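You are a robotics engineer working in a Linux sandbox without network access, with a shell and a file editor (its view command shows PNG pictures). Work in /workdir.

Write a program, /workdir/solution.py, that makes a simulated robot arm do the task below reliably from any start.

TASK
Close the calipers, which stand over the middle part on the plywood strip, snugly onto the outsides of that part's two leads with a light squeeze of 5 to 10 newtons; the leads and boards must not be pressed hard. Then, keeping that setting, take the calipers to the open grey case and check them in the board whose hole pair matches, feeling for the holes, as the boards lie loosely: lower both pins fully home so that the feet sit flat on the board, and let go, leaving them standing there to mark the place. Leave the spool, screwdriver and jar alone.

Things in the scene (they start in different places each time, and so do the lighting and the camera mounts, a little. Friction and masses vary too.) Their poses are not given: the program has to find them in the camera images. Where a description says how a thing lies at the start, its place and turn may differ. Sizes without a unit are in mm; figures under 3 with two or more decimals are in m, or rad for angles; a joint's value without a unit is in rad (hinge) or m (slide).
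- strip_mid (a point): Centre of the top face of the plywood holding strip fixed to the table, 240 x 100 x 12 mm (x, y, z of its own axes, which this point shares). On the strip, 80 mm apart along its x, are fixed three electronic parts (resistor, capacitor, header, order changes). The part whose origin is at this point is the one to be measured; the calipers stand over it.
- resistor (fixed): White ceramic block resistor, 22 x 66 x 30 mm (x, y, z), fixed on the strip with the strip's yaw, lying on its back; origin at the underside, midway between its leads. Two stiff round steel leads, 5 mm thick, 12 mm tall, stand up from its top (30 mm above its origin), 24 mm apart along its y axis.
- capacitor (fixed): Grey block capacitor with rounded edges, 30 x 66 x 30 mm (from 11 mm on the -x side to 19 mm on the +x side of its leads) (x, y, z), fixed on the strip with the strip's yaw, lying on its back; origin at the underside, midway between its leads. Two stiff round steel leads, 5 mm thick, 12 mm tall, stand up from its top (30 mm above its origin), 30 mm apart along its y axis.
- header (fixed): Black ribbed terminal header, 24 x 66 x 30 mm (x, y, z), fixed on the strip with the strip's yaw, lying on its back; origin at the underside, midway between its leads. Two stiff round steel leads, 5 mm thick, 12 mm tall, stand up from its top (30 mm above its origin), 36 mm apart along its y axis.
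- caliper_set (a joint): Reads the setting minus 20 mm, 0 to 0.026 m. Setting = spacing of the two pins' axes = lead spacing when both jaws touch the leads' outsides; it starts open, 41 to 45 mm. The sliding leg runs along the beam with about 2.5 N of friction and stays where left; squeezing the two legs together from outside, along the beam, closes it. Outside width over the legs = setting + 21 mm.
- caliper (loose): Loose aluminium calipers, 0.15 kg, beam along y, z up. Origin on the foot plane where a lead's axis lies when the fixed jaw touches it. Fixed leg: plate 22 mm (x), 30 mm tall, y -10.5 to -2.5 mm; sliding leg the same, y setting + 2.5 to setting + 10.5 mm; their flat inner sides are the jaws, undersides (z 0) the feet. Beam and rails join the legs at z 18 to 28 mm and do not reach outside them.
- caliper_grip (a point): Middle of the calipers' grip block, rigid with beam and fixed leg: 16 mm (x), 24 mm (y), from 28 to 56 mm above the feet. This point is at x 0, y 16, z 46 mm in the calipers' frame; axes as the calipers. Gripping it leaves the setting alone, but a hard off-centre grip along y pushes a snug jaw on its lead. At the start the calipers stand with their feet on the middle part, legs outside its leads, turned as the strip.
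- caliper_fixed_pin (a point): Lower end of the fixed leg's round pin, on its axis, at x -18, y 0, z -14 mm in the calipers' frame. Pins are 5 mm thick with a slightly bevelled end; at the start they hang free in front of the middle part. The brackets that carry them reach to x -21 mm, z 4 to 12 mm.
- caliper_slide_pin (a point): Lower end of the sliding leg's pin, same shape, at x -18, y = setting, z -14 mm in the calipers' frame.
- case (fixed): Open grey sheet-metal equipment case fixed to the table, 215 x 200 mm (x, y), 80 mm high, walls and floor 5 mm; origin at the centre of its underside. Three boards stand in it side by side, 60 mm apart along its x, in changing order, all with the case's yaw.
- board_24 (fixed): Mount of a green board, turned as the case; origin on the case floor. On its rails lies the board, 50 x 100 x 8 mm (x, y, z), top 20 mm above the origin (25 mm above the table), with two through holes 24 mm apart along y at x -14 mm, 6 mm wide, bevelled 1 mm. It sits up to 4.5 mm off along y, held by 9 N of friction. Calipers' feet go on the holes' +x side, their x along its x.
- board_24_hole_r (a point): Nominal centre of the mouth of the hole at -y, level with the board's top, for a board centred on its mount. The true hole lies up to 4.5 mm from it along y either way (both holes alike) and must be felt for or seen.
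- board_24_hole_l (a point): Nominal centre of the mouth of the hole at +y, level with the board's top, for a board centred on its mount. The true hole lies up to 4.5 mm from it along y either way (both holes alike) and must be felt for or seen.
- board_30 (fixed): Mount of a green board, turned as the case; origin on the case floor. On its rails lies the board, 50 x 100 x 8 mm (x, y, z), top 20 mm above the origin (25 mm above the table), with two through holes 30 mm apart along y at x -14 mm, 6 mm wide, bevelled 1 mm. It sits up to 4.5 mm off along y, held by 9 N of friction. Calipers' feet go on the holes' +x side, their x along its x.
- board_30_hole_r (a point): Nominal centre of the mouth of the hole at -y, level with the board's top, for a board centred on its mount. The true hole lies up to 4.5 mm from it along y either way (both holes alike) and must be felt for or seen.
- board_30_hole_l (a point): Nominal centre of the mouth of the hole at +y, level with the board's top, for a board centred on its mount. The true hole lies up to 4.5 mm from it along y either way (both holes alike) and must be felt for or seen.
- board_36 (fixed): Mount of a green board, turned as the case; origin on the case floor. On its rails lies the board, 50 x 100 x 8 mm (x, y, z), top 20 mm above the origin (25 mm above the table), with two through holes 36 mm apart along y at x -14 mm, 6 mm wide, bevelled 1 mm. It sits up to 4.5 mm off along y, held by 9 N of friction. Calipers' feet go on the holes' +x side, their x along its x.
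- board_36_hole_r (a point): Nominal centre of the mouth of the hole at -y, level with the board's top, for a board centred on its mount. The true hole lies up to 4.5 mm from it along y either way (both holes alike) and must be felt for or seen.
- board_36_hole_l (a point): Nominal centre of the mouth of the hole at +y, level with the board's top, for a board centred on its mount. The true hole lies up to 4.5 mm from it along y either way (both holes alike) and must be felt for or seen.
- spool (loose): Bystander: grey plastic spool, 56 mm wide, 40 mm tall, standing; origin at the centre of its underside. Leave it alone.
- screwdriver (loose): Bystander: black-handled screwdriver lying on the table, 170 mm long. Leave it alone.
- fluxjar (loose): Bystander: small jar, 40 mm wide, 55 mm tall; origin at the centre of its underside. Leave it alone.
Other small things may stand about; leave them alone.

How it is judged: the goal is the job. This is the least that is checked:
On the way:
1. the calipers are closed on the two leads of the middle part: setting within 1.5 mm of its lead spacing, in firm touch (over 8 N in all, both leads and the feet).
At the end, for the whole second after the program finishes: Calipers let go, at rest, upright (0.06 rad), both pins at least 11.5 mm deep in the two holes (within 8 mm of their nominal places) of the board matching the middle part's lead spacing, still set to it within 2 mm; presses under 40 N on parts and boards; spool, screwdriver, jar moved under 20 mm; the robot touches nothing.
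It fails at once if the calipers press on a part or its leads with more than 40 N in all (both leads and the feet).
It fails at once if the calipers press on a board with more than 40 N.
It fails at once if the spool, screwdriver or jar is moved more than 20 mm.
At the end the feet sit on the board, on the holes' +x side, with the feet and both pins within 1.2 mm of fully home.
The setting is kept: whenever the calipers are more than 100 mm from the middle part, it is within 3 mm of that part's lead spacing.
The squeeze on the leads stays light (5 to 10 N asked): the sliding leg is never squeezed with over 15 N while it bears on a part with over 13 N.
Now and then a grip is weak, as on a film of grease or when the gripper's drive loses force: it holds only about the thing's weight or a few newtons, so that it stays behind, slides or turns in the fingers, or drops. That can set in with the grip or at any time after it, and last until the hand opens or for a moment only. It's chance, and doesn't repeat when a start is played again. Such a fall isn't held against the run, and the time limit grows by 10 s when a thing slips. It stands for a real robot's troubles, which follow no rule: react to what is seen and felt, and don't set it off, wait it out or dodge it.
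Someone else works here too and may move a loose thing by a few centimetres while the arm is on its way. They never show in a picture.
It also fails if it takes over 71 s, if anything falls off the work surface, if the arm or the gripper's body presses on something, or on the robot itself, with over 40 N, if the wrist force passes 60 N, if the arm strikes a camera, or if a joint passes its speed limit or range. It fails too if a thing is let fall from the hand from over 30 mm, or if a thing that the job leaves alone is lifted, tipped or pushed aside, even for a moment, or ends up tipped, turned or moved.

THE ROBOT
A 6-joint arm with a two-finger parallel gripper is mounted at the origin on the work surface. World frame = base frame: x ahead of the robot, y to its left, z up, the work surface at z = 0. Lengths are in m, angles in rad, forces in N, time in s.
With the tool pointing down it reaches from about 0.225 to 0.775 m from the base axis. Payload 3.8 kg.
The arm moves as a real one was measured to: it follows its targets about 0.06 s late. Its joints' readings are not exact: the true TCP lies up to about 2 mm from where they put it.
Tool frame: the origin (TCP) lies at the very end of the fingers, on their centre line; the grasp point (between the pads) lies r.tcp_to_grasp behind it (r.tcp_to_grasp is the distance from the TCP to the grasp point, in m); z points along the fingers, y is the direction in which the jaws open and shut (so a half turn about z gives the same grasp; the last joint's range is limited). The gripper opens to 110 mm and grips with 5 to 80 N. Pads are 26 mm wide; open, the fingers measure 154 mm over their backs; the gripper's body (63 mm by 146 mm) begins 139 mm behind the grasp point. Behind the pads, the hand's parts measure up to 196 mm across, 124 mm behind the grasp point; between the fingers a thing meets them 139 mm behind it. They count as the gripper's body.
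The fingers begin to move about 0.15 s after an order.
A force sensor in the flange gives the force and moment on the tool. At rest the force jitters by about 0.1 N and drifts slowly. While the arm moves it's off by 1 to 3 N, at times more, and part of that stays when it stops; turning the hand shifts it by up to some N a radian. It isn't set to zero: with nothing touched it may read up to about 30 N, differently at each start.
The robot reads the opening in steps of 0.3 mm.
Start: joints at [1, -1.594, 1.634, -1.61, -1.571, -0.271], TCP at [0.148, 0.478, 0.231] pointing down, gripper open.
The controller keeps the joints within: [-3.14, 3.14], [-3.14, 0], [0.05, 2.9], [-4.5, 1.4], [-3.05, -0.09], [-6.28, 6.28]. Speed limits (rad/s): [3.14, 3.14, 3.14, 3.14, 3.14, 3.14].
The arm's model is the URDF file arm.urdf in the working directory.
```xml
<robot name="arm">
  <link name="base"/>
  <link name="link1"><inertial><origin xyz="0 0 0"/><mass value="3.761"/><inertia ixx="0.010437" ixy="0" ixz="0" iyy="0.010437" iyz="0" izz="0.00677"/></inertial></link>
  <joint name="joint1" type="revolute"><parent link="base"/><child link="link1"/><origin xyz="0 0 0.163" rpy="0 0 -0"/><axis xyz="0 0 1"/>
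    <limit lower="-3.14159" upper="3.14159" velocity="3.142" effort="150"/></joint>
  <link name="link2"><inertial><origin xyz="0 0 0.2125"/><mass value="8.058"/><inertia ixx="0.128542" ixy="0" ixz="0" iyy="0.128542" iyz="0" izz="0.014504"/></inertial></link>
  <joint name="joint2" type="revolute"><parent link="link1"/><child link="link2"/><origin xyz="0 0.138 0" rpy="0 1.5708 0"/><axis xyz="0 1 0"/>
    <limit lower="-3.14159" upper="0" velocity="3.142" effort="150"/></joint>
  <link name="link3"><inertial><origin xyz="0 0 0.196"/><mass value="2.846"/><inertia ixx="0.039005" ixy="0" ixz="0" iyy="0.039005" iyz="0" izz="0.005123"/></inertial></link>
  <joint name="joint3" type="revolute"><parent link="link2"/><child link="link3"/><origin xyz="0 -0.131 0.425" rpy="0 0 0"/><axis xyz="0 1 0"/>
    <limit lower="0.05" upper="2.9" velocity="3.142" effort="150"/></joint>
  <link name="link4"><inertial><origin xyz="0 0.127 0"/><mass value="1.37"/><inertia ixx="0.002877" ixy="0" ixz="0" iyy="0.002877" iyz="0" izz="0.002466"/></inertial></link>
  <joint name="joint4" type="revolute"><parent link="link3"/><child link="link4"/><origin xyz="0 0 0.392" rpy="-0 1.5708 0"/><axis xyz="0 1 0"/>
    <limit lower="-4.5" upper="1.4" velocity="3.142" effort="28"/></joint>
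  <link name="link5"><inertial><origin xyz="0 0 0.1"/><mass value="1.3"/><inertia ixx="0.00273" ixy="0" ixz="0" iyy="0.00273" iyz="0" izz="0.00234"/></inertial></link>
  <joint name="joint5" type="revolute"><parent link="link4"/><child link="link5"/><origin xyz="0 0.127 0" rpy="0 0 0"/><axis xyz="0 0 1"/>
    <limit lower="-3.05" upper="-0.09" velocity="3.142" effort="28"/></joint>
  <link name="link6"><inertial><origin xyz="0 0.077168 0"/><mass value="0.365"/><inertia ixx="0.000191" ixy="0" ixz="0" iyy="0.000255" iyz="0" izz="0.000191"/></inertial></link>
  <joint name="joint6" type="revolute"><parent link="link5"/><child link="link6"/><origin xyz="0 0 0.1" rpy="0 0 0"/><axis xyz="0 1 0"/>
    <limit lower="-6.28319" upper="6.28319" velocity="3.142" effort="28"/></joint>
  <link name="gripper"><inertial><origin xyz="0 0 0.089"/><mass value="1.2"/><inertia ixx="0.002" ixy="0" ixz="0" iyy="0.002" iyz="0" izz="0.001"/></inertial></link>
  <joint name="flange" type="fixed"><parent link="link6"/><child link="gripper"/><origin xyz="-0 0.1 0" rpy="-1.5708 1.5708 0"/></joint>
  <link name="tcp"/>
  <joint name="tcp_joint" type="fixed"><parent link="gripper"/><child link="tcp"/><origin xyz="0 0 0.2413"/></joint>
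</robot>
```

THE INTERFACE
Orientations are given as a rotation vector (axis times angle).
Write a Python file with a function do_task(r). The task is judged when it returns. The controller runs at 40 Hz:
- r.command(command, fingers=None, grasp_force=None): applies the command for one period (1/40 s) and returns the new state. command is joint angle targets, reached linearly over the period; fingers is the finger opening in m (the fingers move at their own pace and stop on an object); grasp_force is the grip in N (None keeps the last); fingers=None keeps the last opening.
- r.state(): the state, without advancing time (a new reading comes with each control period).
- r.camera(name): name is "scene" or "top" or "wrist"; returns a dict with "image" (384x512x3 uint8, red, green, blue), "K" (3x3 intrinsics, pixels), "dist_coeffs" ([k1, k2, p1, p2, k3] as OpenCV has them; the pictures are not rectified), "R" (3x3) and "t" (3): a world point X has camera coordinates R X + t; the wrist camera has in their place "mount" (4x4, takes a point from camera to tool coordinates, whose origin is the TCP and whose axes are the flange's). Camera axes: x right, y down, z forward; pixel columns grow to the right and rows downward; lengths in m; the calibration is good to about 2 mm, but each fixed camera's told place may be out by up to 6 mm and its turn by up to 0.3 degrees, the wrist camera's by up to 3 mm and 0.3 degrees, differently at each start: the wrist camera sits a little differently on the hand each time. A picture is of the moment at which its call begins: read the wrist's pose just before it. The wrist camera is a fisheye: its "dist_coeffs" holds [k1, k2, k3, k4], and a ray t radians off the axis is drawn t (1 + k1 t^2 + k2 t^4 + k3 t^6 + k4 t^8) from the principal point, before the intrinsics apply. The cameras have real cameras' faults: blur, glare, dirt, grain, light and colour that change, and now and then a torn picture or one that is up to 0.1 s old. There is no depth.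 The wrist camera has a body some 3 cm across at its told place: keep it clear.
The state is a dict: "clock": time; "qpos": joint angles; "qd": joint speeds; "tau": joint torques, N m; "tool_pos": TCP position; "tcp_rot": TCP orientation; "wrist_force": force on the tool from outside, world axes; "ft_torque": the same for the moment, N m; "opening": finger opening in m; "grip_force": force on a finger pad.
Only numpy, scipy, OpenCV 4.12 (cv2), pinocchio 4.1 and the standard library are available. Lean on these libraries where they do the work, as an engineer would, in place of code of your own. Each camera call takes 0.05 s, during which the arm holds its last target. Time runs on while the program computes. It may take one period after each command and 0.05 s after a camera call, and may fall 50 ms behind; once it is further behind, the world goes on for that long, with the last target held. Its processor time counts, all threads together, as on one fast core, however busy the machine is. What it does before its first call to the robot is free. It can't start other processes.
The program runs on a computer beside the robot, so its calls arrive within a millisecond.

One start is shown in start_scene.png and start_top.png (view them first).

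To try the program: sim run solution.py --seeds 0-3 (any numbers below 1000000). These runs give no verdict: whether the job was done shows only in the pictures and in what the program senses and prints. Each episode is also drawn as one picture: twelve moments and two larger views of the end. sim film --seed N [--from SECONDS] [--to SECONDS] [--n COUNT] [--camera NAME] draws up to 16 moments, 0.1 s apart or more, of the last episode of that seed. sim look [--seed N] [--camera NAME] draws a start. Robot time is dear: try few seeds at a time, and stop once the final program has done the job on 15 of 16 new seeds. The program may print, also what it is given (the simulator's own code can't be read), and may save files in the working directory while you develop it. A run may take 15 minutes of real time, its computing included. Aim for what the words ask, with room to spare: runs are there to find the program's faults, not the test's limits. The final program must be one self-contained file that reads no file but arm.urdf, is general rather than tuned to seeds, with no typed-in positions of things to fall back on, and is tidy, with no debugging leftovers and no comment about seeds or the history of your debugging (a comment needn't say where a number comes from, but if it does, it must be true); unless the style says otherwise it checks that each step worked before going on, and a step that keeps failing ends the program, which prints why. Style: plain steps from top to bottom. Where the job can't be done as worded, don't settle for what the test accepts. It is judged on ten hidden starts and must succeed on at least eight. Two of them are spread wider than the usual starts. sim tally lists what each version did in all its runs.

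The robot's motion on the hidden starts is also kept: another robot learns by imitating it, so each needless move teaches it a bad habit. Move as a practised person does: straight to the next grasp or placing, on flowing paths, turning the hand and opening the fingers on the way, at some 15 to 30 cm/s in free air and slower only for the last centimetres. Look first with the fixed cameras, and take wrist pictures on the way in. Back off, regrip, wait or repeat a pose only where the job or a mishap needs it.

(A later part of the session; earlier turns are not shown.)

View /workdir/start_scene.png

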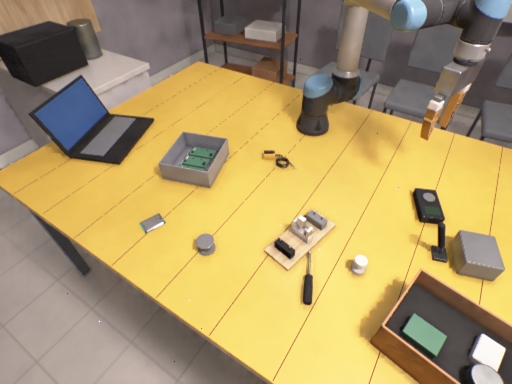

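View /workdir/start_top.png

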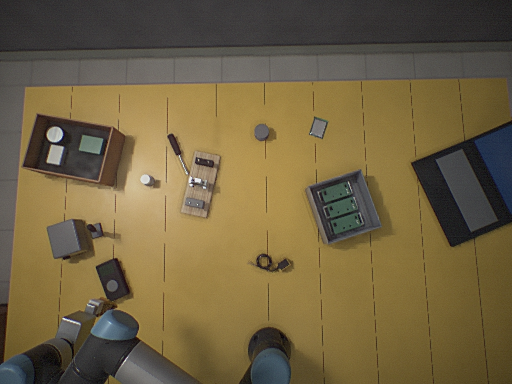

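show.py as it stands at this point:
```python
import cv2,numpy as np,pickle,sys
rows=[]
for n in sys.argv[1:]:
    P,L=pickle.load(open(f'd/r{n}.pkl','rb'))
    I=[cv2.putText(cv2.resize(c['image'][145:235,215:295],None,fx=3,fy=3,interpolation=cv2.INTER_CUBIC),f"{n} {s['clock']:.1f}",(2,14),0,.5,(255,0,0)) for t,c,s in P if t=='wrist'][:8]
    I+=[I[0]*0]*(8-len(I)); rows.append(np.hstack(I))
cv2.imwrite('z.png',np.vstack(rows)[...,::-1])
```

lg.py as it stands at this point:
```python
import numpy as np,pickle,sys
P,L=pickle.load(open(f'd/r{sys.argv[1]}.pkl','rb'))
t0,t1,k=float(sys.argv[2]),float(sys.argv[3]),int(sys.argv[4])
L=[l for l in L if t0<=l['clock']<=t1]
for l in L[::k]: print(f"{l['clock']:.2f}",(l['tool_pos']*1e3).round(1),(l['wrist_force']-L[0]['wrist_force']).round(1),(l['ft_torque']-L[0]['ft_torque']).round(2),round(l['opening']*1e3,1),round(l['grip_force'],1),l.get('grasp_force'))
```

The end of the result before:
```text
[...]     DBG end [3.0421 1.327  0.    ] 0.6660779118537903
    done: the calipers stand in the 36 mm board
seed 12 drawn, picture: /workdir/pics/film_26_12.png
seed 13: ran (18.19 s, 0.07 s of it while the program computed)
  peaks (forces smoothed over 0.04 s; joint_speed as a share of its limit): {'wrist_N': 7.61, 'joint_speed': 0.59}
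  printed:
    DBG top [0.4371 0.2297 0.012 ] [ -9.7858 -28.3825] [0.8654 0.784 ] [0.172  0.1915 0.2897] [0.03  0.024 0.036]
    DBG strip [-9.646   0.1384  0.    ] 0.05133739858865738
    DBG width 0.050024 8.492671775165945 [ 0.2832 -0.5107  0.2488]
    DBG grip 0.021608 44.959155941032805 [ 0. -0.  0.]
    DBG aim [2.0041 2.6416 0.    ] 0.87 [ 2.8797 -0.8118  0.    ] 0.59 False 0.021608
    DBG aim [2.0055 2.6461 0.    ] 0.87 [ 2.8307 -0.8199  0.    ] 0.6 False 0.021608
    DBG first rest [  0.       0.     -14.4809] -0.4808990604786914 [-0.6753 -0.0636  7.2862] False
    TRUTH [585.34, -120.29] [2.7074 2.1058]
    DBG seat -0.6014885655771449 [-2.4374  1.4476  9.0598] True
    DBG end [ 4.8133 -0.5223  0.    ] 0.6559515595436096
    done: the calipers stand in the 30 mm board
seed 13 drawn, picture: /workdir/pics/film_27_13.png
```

```bash
cd /workdir; python3 show.py p_7 p_9 p_10 p_11; python3 lg.py p_9 5.5 8.5 3;python3 lg.py p_9 8.5 25 8
```

View /workdir/z.png

```bash
cd /workdir; sim film --seed 9 --from 10 --to 25 --n 12 --camera wrist
```

```text
5.50 [556.3 217.7  48.4] [0. 0. 0.] [0. 0. 0.] 61.3 0.0 None
5.58 [556.2 217.7  50.9] [ 0.3  0.5 -0.2] [-0.01  0.02 -0.03] 61.9 0.0 None
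5.65 [556.2 217.8  55.9] [-0.  -0.2  0.3] [-0.01  0.01  0.  ] 61.9 0.0 None
5.72 [556.3 218.   61.7] [ 0.7 -0.8  0.4] [-0.01  0.   -0.01] 62.2 0.0 None
5.80 [556.3 218.2  67.3] [ 0.2 -0.   0.2] [-0.01  0.03 -0.  ] 62.2 0.0 None
5.88 [556.4 218.5  72.6] [0.1 0.3 0.4] [-0.01  0.01 -0.  ] 62.2 0.0 8
5.95 [556.4 218.7  75.7] [0.1 0.4 1.4] [-0.    0.   -0.01] 62.2 0.0 8
6.03 [556.4 218.7  76.2] [0.1 0.6 0.3] [-0.    0.01 -0.02] 58.9 0.0 8
6.10 [556.3 218.7  76.1] [-0.1  0.6  0.4] [-0.01  0.02 -0.02] 37.9 0.0 8
6.17 [556.2 218.7  76. ] [-0.1  0.3  0.4] [-0.01  0.01 -0.01] 27.5 0.0 8
6.25 [556.2 218.6  76. ] [-0.1  0.3  0.2] [-0.06  0.   -0.01] 23.1 8.0 8
6.33 [556.2 218.6  76. ] [-0.   0.1  0.4] [-0.06 -0.01 -0.01] 23.1 8.0 8
6.40 [556.2 218.6  76. ] [0.2 0.2 0.2] [-0.11 -0.   -0.02] 21.6 45.0 45
6.47 [556.2 218.6  76. ] [0.2 0.1 0.5] [-0.1  -0.   -0.01] 20.4 37.0 45
6.55 [556.2 218.6  76. ] [0.1 0.1 0.3] [-0.1  -0.02 -0.01] 20.7 36.6 45
6.62 [556.1 218.6  76.2] [ 0.   0.3 -2.8] [-0.09 -0.08 -0.  ] 20.7 36.6 45
6.70 [555.9 218.6  77.9] [ 0.6 -0.2 -3.3] [-0.11 -0.04 -0.01] 20.7 36.6 45
6.78 [555.9 218.6  81.8] [ 0.  -0.2 -3. ] [-0.1  -0.01 -0.02] 20.7 36.6 45
6.85 [555.9 218.6  88.1] [ 0.1 -0.1 -1.9] [-0.03  0.01  0.  ] 20.7 36.6 45
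6.92 [556.  218.6  95.9] [ 0.3 -0.1 -1. ] [ 0.    0.01 -0.01] 20.7 36.6 45
7.00 [556.1 218.6 104.1] [-0.8  0.2 -1.2] [ 0. -0.  0.] 20.7 36.6 45
7.08 [556.1 218.6 112.2] [ 0.5 -0.  -1.8] [-0.  0.  0.] 20.7 36.6 45
7.15 [556.2 218.5 120.3] [ 0.4 -0.4 -1.8] [ 0.03  0.01 -0.  ] 20.7 36.6 45
7.22 [556.2 217.8 128.4] [ 0.5  0.7 -1.9] [ 0.08  0.01 -0.01] 20.7 36.6 45
7.30 [556.5 215.5 136.5] [-0.   0.7 -1.1] [ 0.12  0.02 -0.01] 20.7 36.6 45
7.38 [557.1 211.  144. ] [ 0.4  0.3 -0.9] [ 0.15  0.03 -0.  ] 20.7 36.6 45
7.45 [558.1 203.9 149.9] [-0.1  1.4  0.1] [ 0.17  0.03 -0.01] 20.7 36.6 45
7.53 [559.4 193.7 153.4] [-0.3  0.8 -1. ] [ 0.17  0.04 -0.02] 20.7 36.6 45
7.60 [561.  180.6 154.7] [-0.5  1.4 -1. ] [ 0.16  0.03 -0.01] 20.7 36.6 45
7.67 [562.9 164.7 154.9] [-0.4  0.9 -0.8] [ 0.14  0.03 -0.02] 20.7 36.6 45
7.75 [565.2 146.5 154.9] [-0.5  1.2 -1.1] [ 0.1   0.01 -0.01] 20.7 36.6 45
7.83 [567.6 126.9 154.9] [ 0.8  0.5 -1.7] [ 0.04  0.01 -0.01] 20.7 36.6 45
7.90 [570.2 106.4 154.9] [ 0.2  0.9 -1.7] [ 0.02  0.01 -0.02] 20.7 36.6 45
7.97 [572.8  85.9 154.9] [-0.1  1.1 -0.9] [-0.    0.01 -0.02] 20.7 36.6 45
8.05 [575.3  65.4 154.9] [ 1.   0.4 -1.4] [ 0.01  0.01 -0.02] 20.7 36.6 45
8.12 [577.9  44.9 154.9] [-0.3  0.3 -0.8] [ 0.01  0.01 -0.03] 20.7 36.6 45
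8.20 [580.4  24.3 154.9] [ 0.5 -0.5 -1.9] [ 0.01 -0.   -0.02] 20.7 36.6 45
8.28 [583.    3.8 154.9] [ 0.3 -0.3 -1.5] [ 0.01  0.01 -0.02] 20.7 36.6 45
8.35 [585.6 -16.7 154.8] [-0.4  0.3 -1.5] [ 0.02  0.   -0.01] 20.7 36.6 45
8.43 [588.1 -37.2 154.8] [-0.8  0.3 -1.9] [ 0.02  0.   -0.03] 20.7 36.6 45
8.50 [590.7 -57.7 154.8] [-1.   0.9 -0.3] [ 0.03  0.02 -0.04] 20.7 36.6 45
8.50 [590.7 -57.7 154.8] [0. 0. 0.] [0. 0. 0.] 20.7 36.6 45
8.70 [ 597.4 -111.6  154.8] [ 0.1 -0.3 -1. ] [-0.09 -0.04  0.01] 20.7 36.6 45
8.90 [ 602.9 -155.4  154.6] [ 1.6 -1.3 -0.6] [-0.18 -0.04  0.01] 20.7 36.6 45
9.10 [ 606.  -179.5  145.8] [ 0.1 -1.5 -0.4] [-0.15 -0.02  0.01] 20.7 36.6 45
9.30 [ 606.6 -185.7  128.4] [ 0.5 -1.  -1. ] [-0.06 -0.03  0.01] 20.7 36.6 45
9.50 [ 606.6 -185.6  111.8] [ 0.3 -1.5 -1.5] [-0.   -0.01  0.02] 20.7 36.6 45
9.80 [ 606.7 -185.7  105.7] [ 0.5 -1.   0.2] [ 0.02 -0.    0.02] 20.7 36.6 45
10.00 [ 605.3 -188.2   97.3] [ 0.4 -0.5 -0.7] [ 0.   -0.01  0.01] 20.7 36.6 45
10.20 [ 603.1 -191.8   84.2] [ 0.3 -1.1 -1. ] [-0.06  0.02  0.01] 20.7 36.6 45
10.40 [ 603.1 -192.    80.3] [ 0.7 -0.9 -0.9] [-0.   -0.02  0.02] 20.7 36.6 45
10.60 [ 603.1 -192.    78.4] [ 0.4 -0.8 -0.6] [-0.01 -0.    0.02] 20.7 36.6 45
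10.80 [ 603.1 -192.    76.4] [ 0.6 -0.9 -0.7] [ 0.01 -0.01  0.02] 20.7 36.6 45
11.00 [ 603.1 -192.    74.3] [ 0.7 -0.9 -0.5] [-0.   -0.02  0.01] 20.7 36.6 45
11.20 [ 603.3 -192.    72.6] [ 1.2 -1.   2.3] [ 0.09 -0.16  0.02] 20.7 36.6 45
11.40 [ 603.5 -191.9   71.8] [ 0.9 -1.   2.6] [ 0.09 -0.14  0.02] 20.7 36.6 45
11.60 [ 603.  -191.6   71. ] [ 0.6 -1.2  1.9] [ 0.06 -0.11  0.01] 20.7 36.6 45
11.80 [ 603.  -191.6   70. ] [ 0.6 -0.8  1.4] [ 0.05 -0.12  0.01] 20.7 36.6 45
12.00 [ 603.  -191.5   68.6] [ 0.9 -1.4  1.4] [ 0.05 -0.09  0.02] 20.7 36.6 45
12.20 [ 602.8 -191.5   67.1] [ 0.1 -1.2 -0.3] [-0.06  0.16  0.02] 20.7 36.6 45
12.40 [ 602.7 -191.5   65. ] [ 0.2 -1.1 -0.3] [-0.07  0.16  0.02] 20.7 36.6 45
12.60 [ 602.7 -191.5   63. ] [ 0.3 -1.3 -0.5] [-0.07  0.16  0.02] 20.7 36.6 45
12.80 [ 602.7 -191.5   61. ] [-0.6 -1.2 -0.3] [-0.08  0.18  0.03] 20.7 36.6 45
13.00 [ 602.9 -191.6   59.7] [-0.5 -0.8  4.3] [0.22 0.23 0.02] 20.7 36.6 45
13.20 [ 602.7 -191.5   61.2] [ 0.1 -1.5 -0.6] [ 0.   -0.02  0.03] 20.7 36.6 45
13.40 [ 602.8 -191.5   62.4] [ 0.1 -1.5 -1.2] [ 0.01 -0.02  0.02] 20.7 36.6 45
13.60 [ 603.3 -191.3   62.3] [-0.1 -1.4 -1. ] [-0.03  0.05  0.02] 20.7 36.6 45
13.80 [ 604.  -191.    62.3] [-0.3 -1.5 -1. ] [-0.1   0.17  0.03] 20.7 36.6 45
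14.00 [ 604.7 -190.7   62.3] [-0.2 -1.5 -0.9] [-0.1   0.17  0.03] 20.7 36.6 45
14.20 [ 605.4 -190.3   62.3] [-0.3 -1.6 -1.2] [-0.09  0.18  0.04] 20.7 36.6 45
14.40 [ 606.2 -190.    62.3] [ 0.2 -1.7 -1.2] [-0.09  0.18  0.03] 20.7 36.6 45
14.60 [ 606.9 -189.7   62.3] [-0.2 -1.4 -0.9] [-0.09  0.2   0.02] 20.7 36.6 45
14.80 [ 607.6 -189.4   62.3] [-0.3 -1.4 -1. ] [-0.09  0.2   0.03] 20.7 36.6 45
15.00 [ 608.  -189.3   62.3] [ 0.  -1.3 -0.1] [-0.09  0.14  0.02] 20.7 36.6 45
15.20 [ 607.4 -189.5   62.4] [ 0.3 -1.  -0.7] [-0.01  0.01  0.01] 20.7 36.6 45
15.40 [ 606.7 -189.8   62.4] [ 0.6 -0.9 -0.9] [ 0.01 -0.02  0.01] 20.7 36.6 45
15.60 [ 605.9 -190.1   62.4] [ 0.8 -0.7 -0.8] [ 0.01 -0.03  0.01] 20.7 36.6 45
15.80 [ 605.2 -190.4   62.3] [ 0.6 -0.9 -0.6] [ 0.   -0.03  0.01] 20.7 36.6 45
16.00 [ 604.5 -190.8   62.4] [ 0.8 -0.8 -0.4] [ 0.01 -0.02  0.  ] 20.7 36.6 45
16.20 [ 603.7 -191.1   62.4] [ 0.5 -0.9 -0.8] [ 0.   -0.03  0.01] 20.7 36.6 45
16.40 [ 603.  -191.4   62.4] [ 0.6 -1.  -0.6] [ 0.   -0.02  0.01] 20.7 36.6 45
16.60 [ 604.9 -190.6   62.4] [ 0.9 -1.1 -1.2] [ 0.02 -0.09  0.02] 20.7 36.6 45
16.80 [ 605.2 -189.8   62.3] [ 0.3 -1.4 -0.8] [-0.   -0.03  0.02] 20.7 36.6 45
17.00 [ 604.9 -189.1   62.4] [ 0.3 -1.6 -1. ] [ 0.01 -0.04  0.03] 20.7 36.6 45
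17.20 [ 604.6 -188.3   62.4] [ 0.6 -1.3 -1.1] [-0.01 -0.03  0.01] 20.7 36.6 45
17.40 [ 604.2 -187.6   62.4] [ 0.7 -1.2 -0.9] [ 0.01 -0.02  0.02] 20.7 36.6 45
17.60 [ 603.9 -186.9   62.4] [ 0.4 -1.3 -0.4] [ 0.01 -0.03  0.02] 20.7 36.6 45
17.80 [ 603.6 -186.1   62.4] [ 0.6 -1.  -0.4] [ 0.02 -0.    0.  ] 20.7 36.6 45
18.00 [ 603.3 -185.4   62.4] [ 0.4 -1.2 -0.3] [ 0.01 -0.01  0.02] 20.7 36.6 45
18.20 [ 603.1 -185.    62.4] [ 0.5 -1.  -0.7] [ 0.02 -0.01  0.02] 20.7 36.6 45
18.40 [ 603.4 -185.7   62.4] [ 0.7 -1.1 -0.6] [ 0.01 -0.02  0.01] 20.7 36.6 45
18.60 [ 603.7 -186.5   62.4] [ 0.7 -0.8 -0.8] [ 0.02 -0.03  0.01] 20.7 36.6 45
18.80 [ 604.1 -187.2   62.4] [ 0.6 -0.8 -0.7] [ 0.01 -0.02  0.  ] 20.7 36.6 45
19.00 [ 604.4 -187.9   62.4] [ 0.5 -0.8 -0.7] [ 0.   -0.02  0.01] 20.7 36.6 45
19.20 [ 604.7 -188.7   62.4] [ 0.4 -0.7 -0.6] [ 0.01 -0.01  0.  ] 20.7 36.6 45
19.40 [ 605.  -189.4   62.4] [ 0.7 -1.  -1. ] [-0.   -0.02 -0.  ] 20.7 36.6 45
19.60 [ 605.4 -190.1   62.4] [ 0.6 -0.9 -0.9] [ 0.   -0.03  0.01] 20.7 36.6 45
19.80 [ 604.4 -188.1   62.3] [ 0.5 -0.7 -0.6] [0.05 0.   0.03] 20.7 36.6 45
20.00 [ 604.2 -187.5   60.9] [ 0.3 -0.9 -1. ] [-0.   -0.03  0.01] 20.7 36.6 45
20.20 [ 604.5 -187.5   59.6] [0.3 0.1 4.2] [0.34 0.08 0.  ] 20.7 36.6 45
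20.40 [ 604.5 -187.5   58.5] [-0.2  0.1  4.5] [ 0.31  0.08 -0.  ] 20.7 36.6 45
20.60 [ 604.5 -187.5   57.5] [-0.  -0.2  4.4] [0.3  0.08 0.01] 21.0 36.6 45
20.80 [ 604.5 -187.5   56.5] [ 0.4 -0.1  4.3] [0.31 0.09 0.01] 21.0 36.6 45
21.00 [ 604.5 -187.5   55.5] [ 0.4 -0.2  4.5] [0.31 0.1  0.01] 21.0 36.6 45
21.20 [ 604.5 -187.5   54.6] [0.1 0.  4.8] [0.36 0.15 0.02] 21.0 36.7 45
21.40 [ 604.6 -187.5   54.3] [-0.4  0.2  7.9] [0.43 0.29 0.01] 20.7 45.4 None
21.60 [ 604.3 -187.5   53.8] [ 0.1 -1.1  1.8] [-0.09  0.08  0.03] 41.1 3.2 None
21.80 [ 604.  -187.4   56.8] [ 0.6 -0.4 -0.1] [-0.03 -0.    0.  ] 43.8 0.3 None
22.00 [ 604.3 -187.5   75.4] [ 0.4 -1.   1.2] [ 0.   -0.03  0.02] 44.1 0.0 None
22.20 [ 604.5 -187.6   91.9] [ 0.4 -0.8  2. ] [-0.   -0.01  0.01] 44.1 0.0 None
22.40 [ 604.3 -187.5   93.1] [ 0.2 -0.8  0.5] [-0.01 -0.03  0.01] 40.8 0.0 None
22.60 [ 604.3 -187.5   93. ] [ 0.4 -0.9  0.5] [ 0.   -0.02  0.01] 8.9 0.0 None
22.80 [ 604.3 -187.5   91.3] [ 0.3 -1.1  0.9] [-0.   -0.02  0.02] 8.0 0.0 None
23.00 [ 604.3 -187.5   89.3] [ 0.  -0.6  1.2] [-0.01 -0.03  0.01] 8.0 0.0 None
23.20 [ 604.3 -187.5   87.3] [ 0.2 -1.3  0.9] [ 0.   -0.01  0.02] 8.0 0.0 None
23.40 [ 604.3 -187.5   85.3] [ 0.3 -0.3  1.1] [-0.   -0.02  0.01] 8.0 0.0 None
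23.60 [ 604.3 -187.5   83.3] [ 0.4 -1.   1. ] [ 0.   -0.02  0.01] 8.0 0.0 None
23.80 [ 604.3 -187.5   81.3] [ 0.5 -1.   0.7] [ 0.01 -0.02  0.02] 8.0 0.0 None
24.00 [ 604.4 -187.5   79.4] [ 0.5 -1.3  1.9] [0.   0.01 0.01] 8.0 0.5 None
24.20 [ 604.4 -187.4   77.5] [ 0.9 -0.8  1.2] [ 0.05 -0.14  0.02] 8.0 0.5 None
24.40 [ 604.4 -187.5   75.5] [ 1.  -0.7  1.9] [ 0.11 -0.13  0.01] 8.0 0.4 None
24.60 [ 604.4 -187.4   73.5] [ 1.3 -0.9  1.8] [ 0.14 -0.1   0.02] 8.0 0.4 None
```

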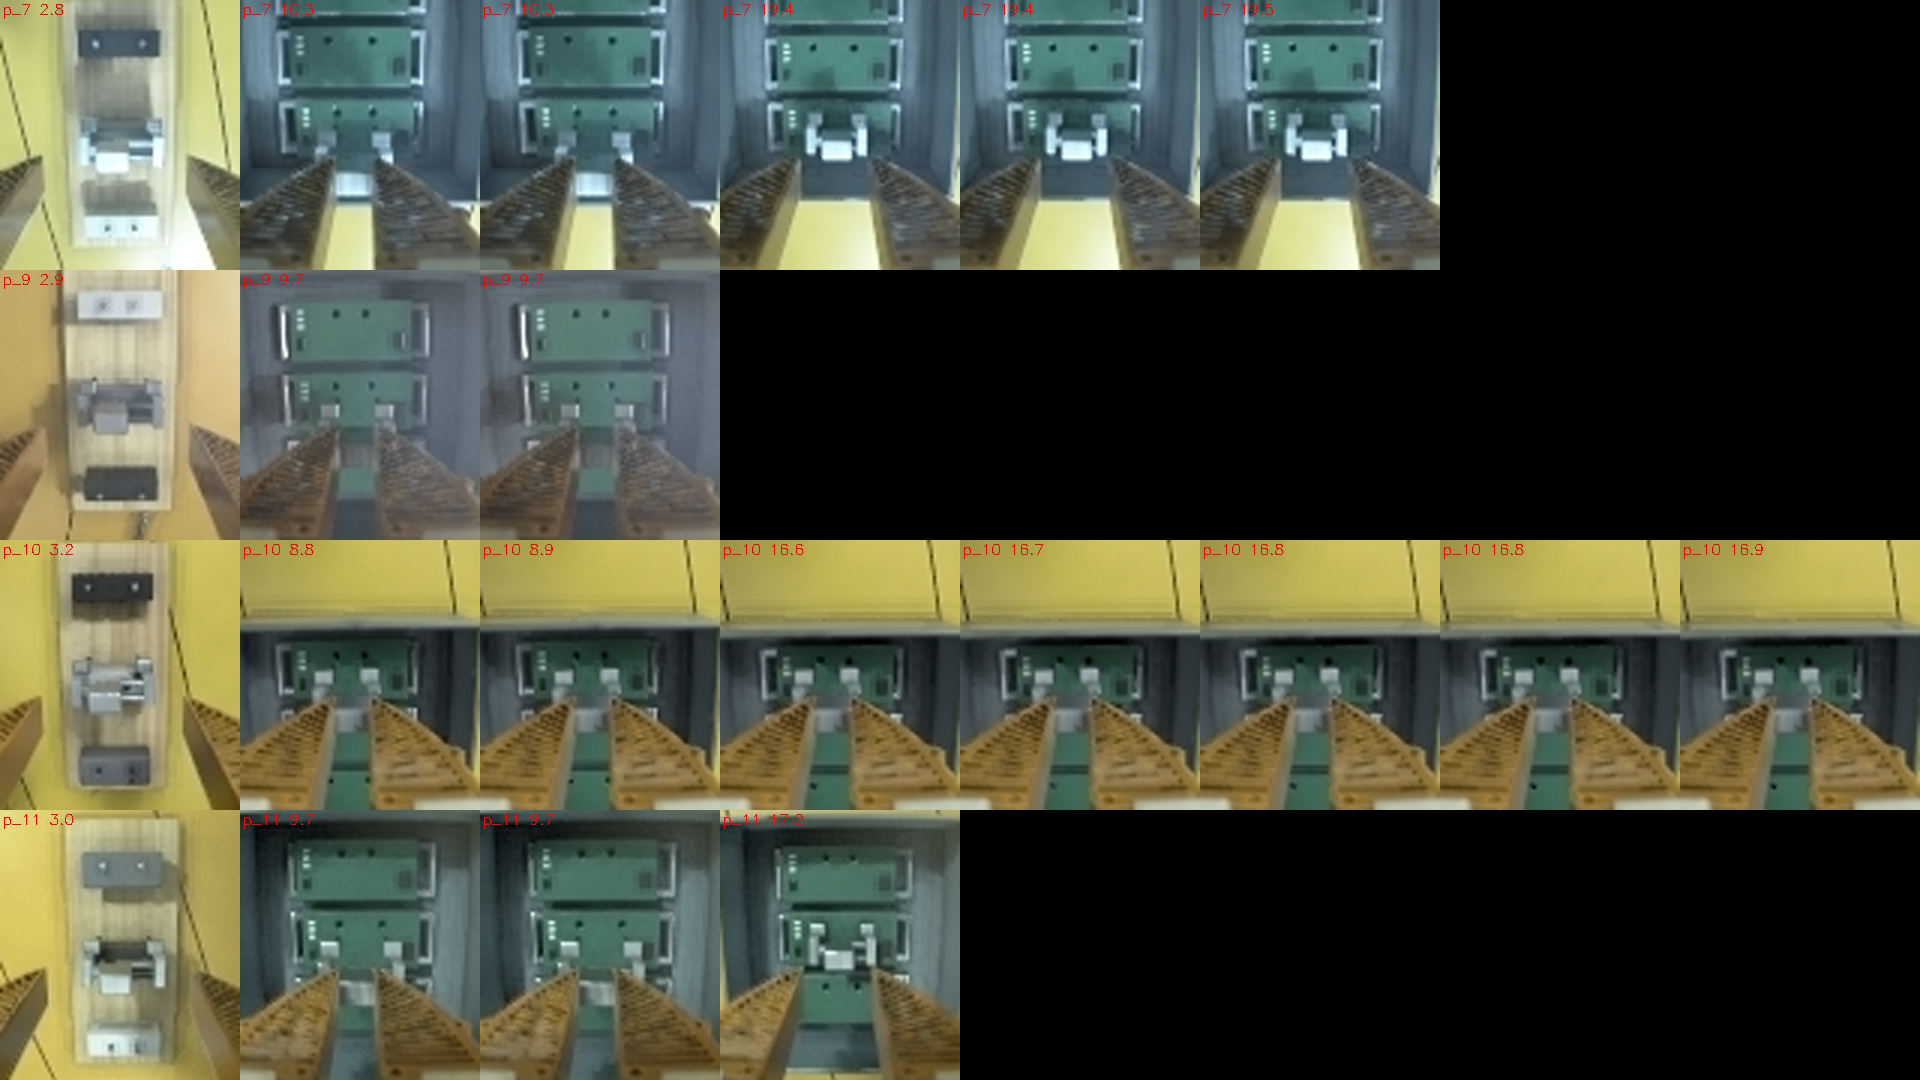

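```text
picture: /workdir/pics/part_0_9.png
```

View /workdir/pics/part_0_9.png

View /workdir/pics/film_23_9.png

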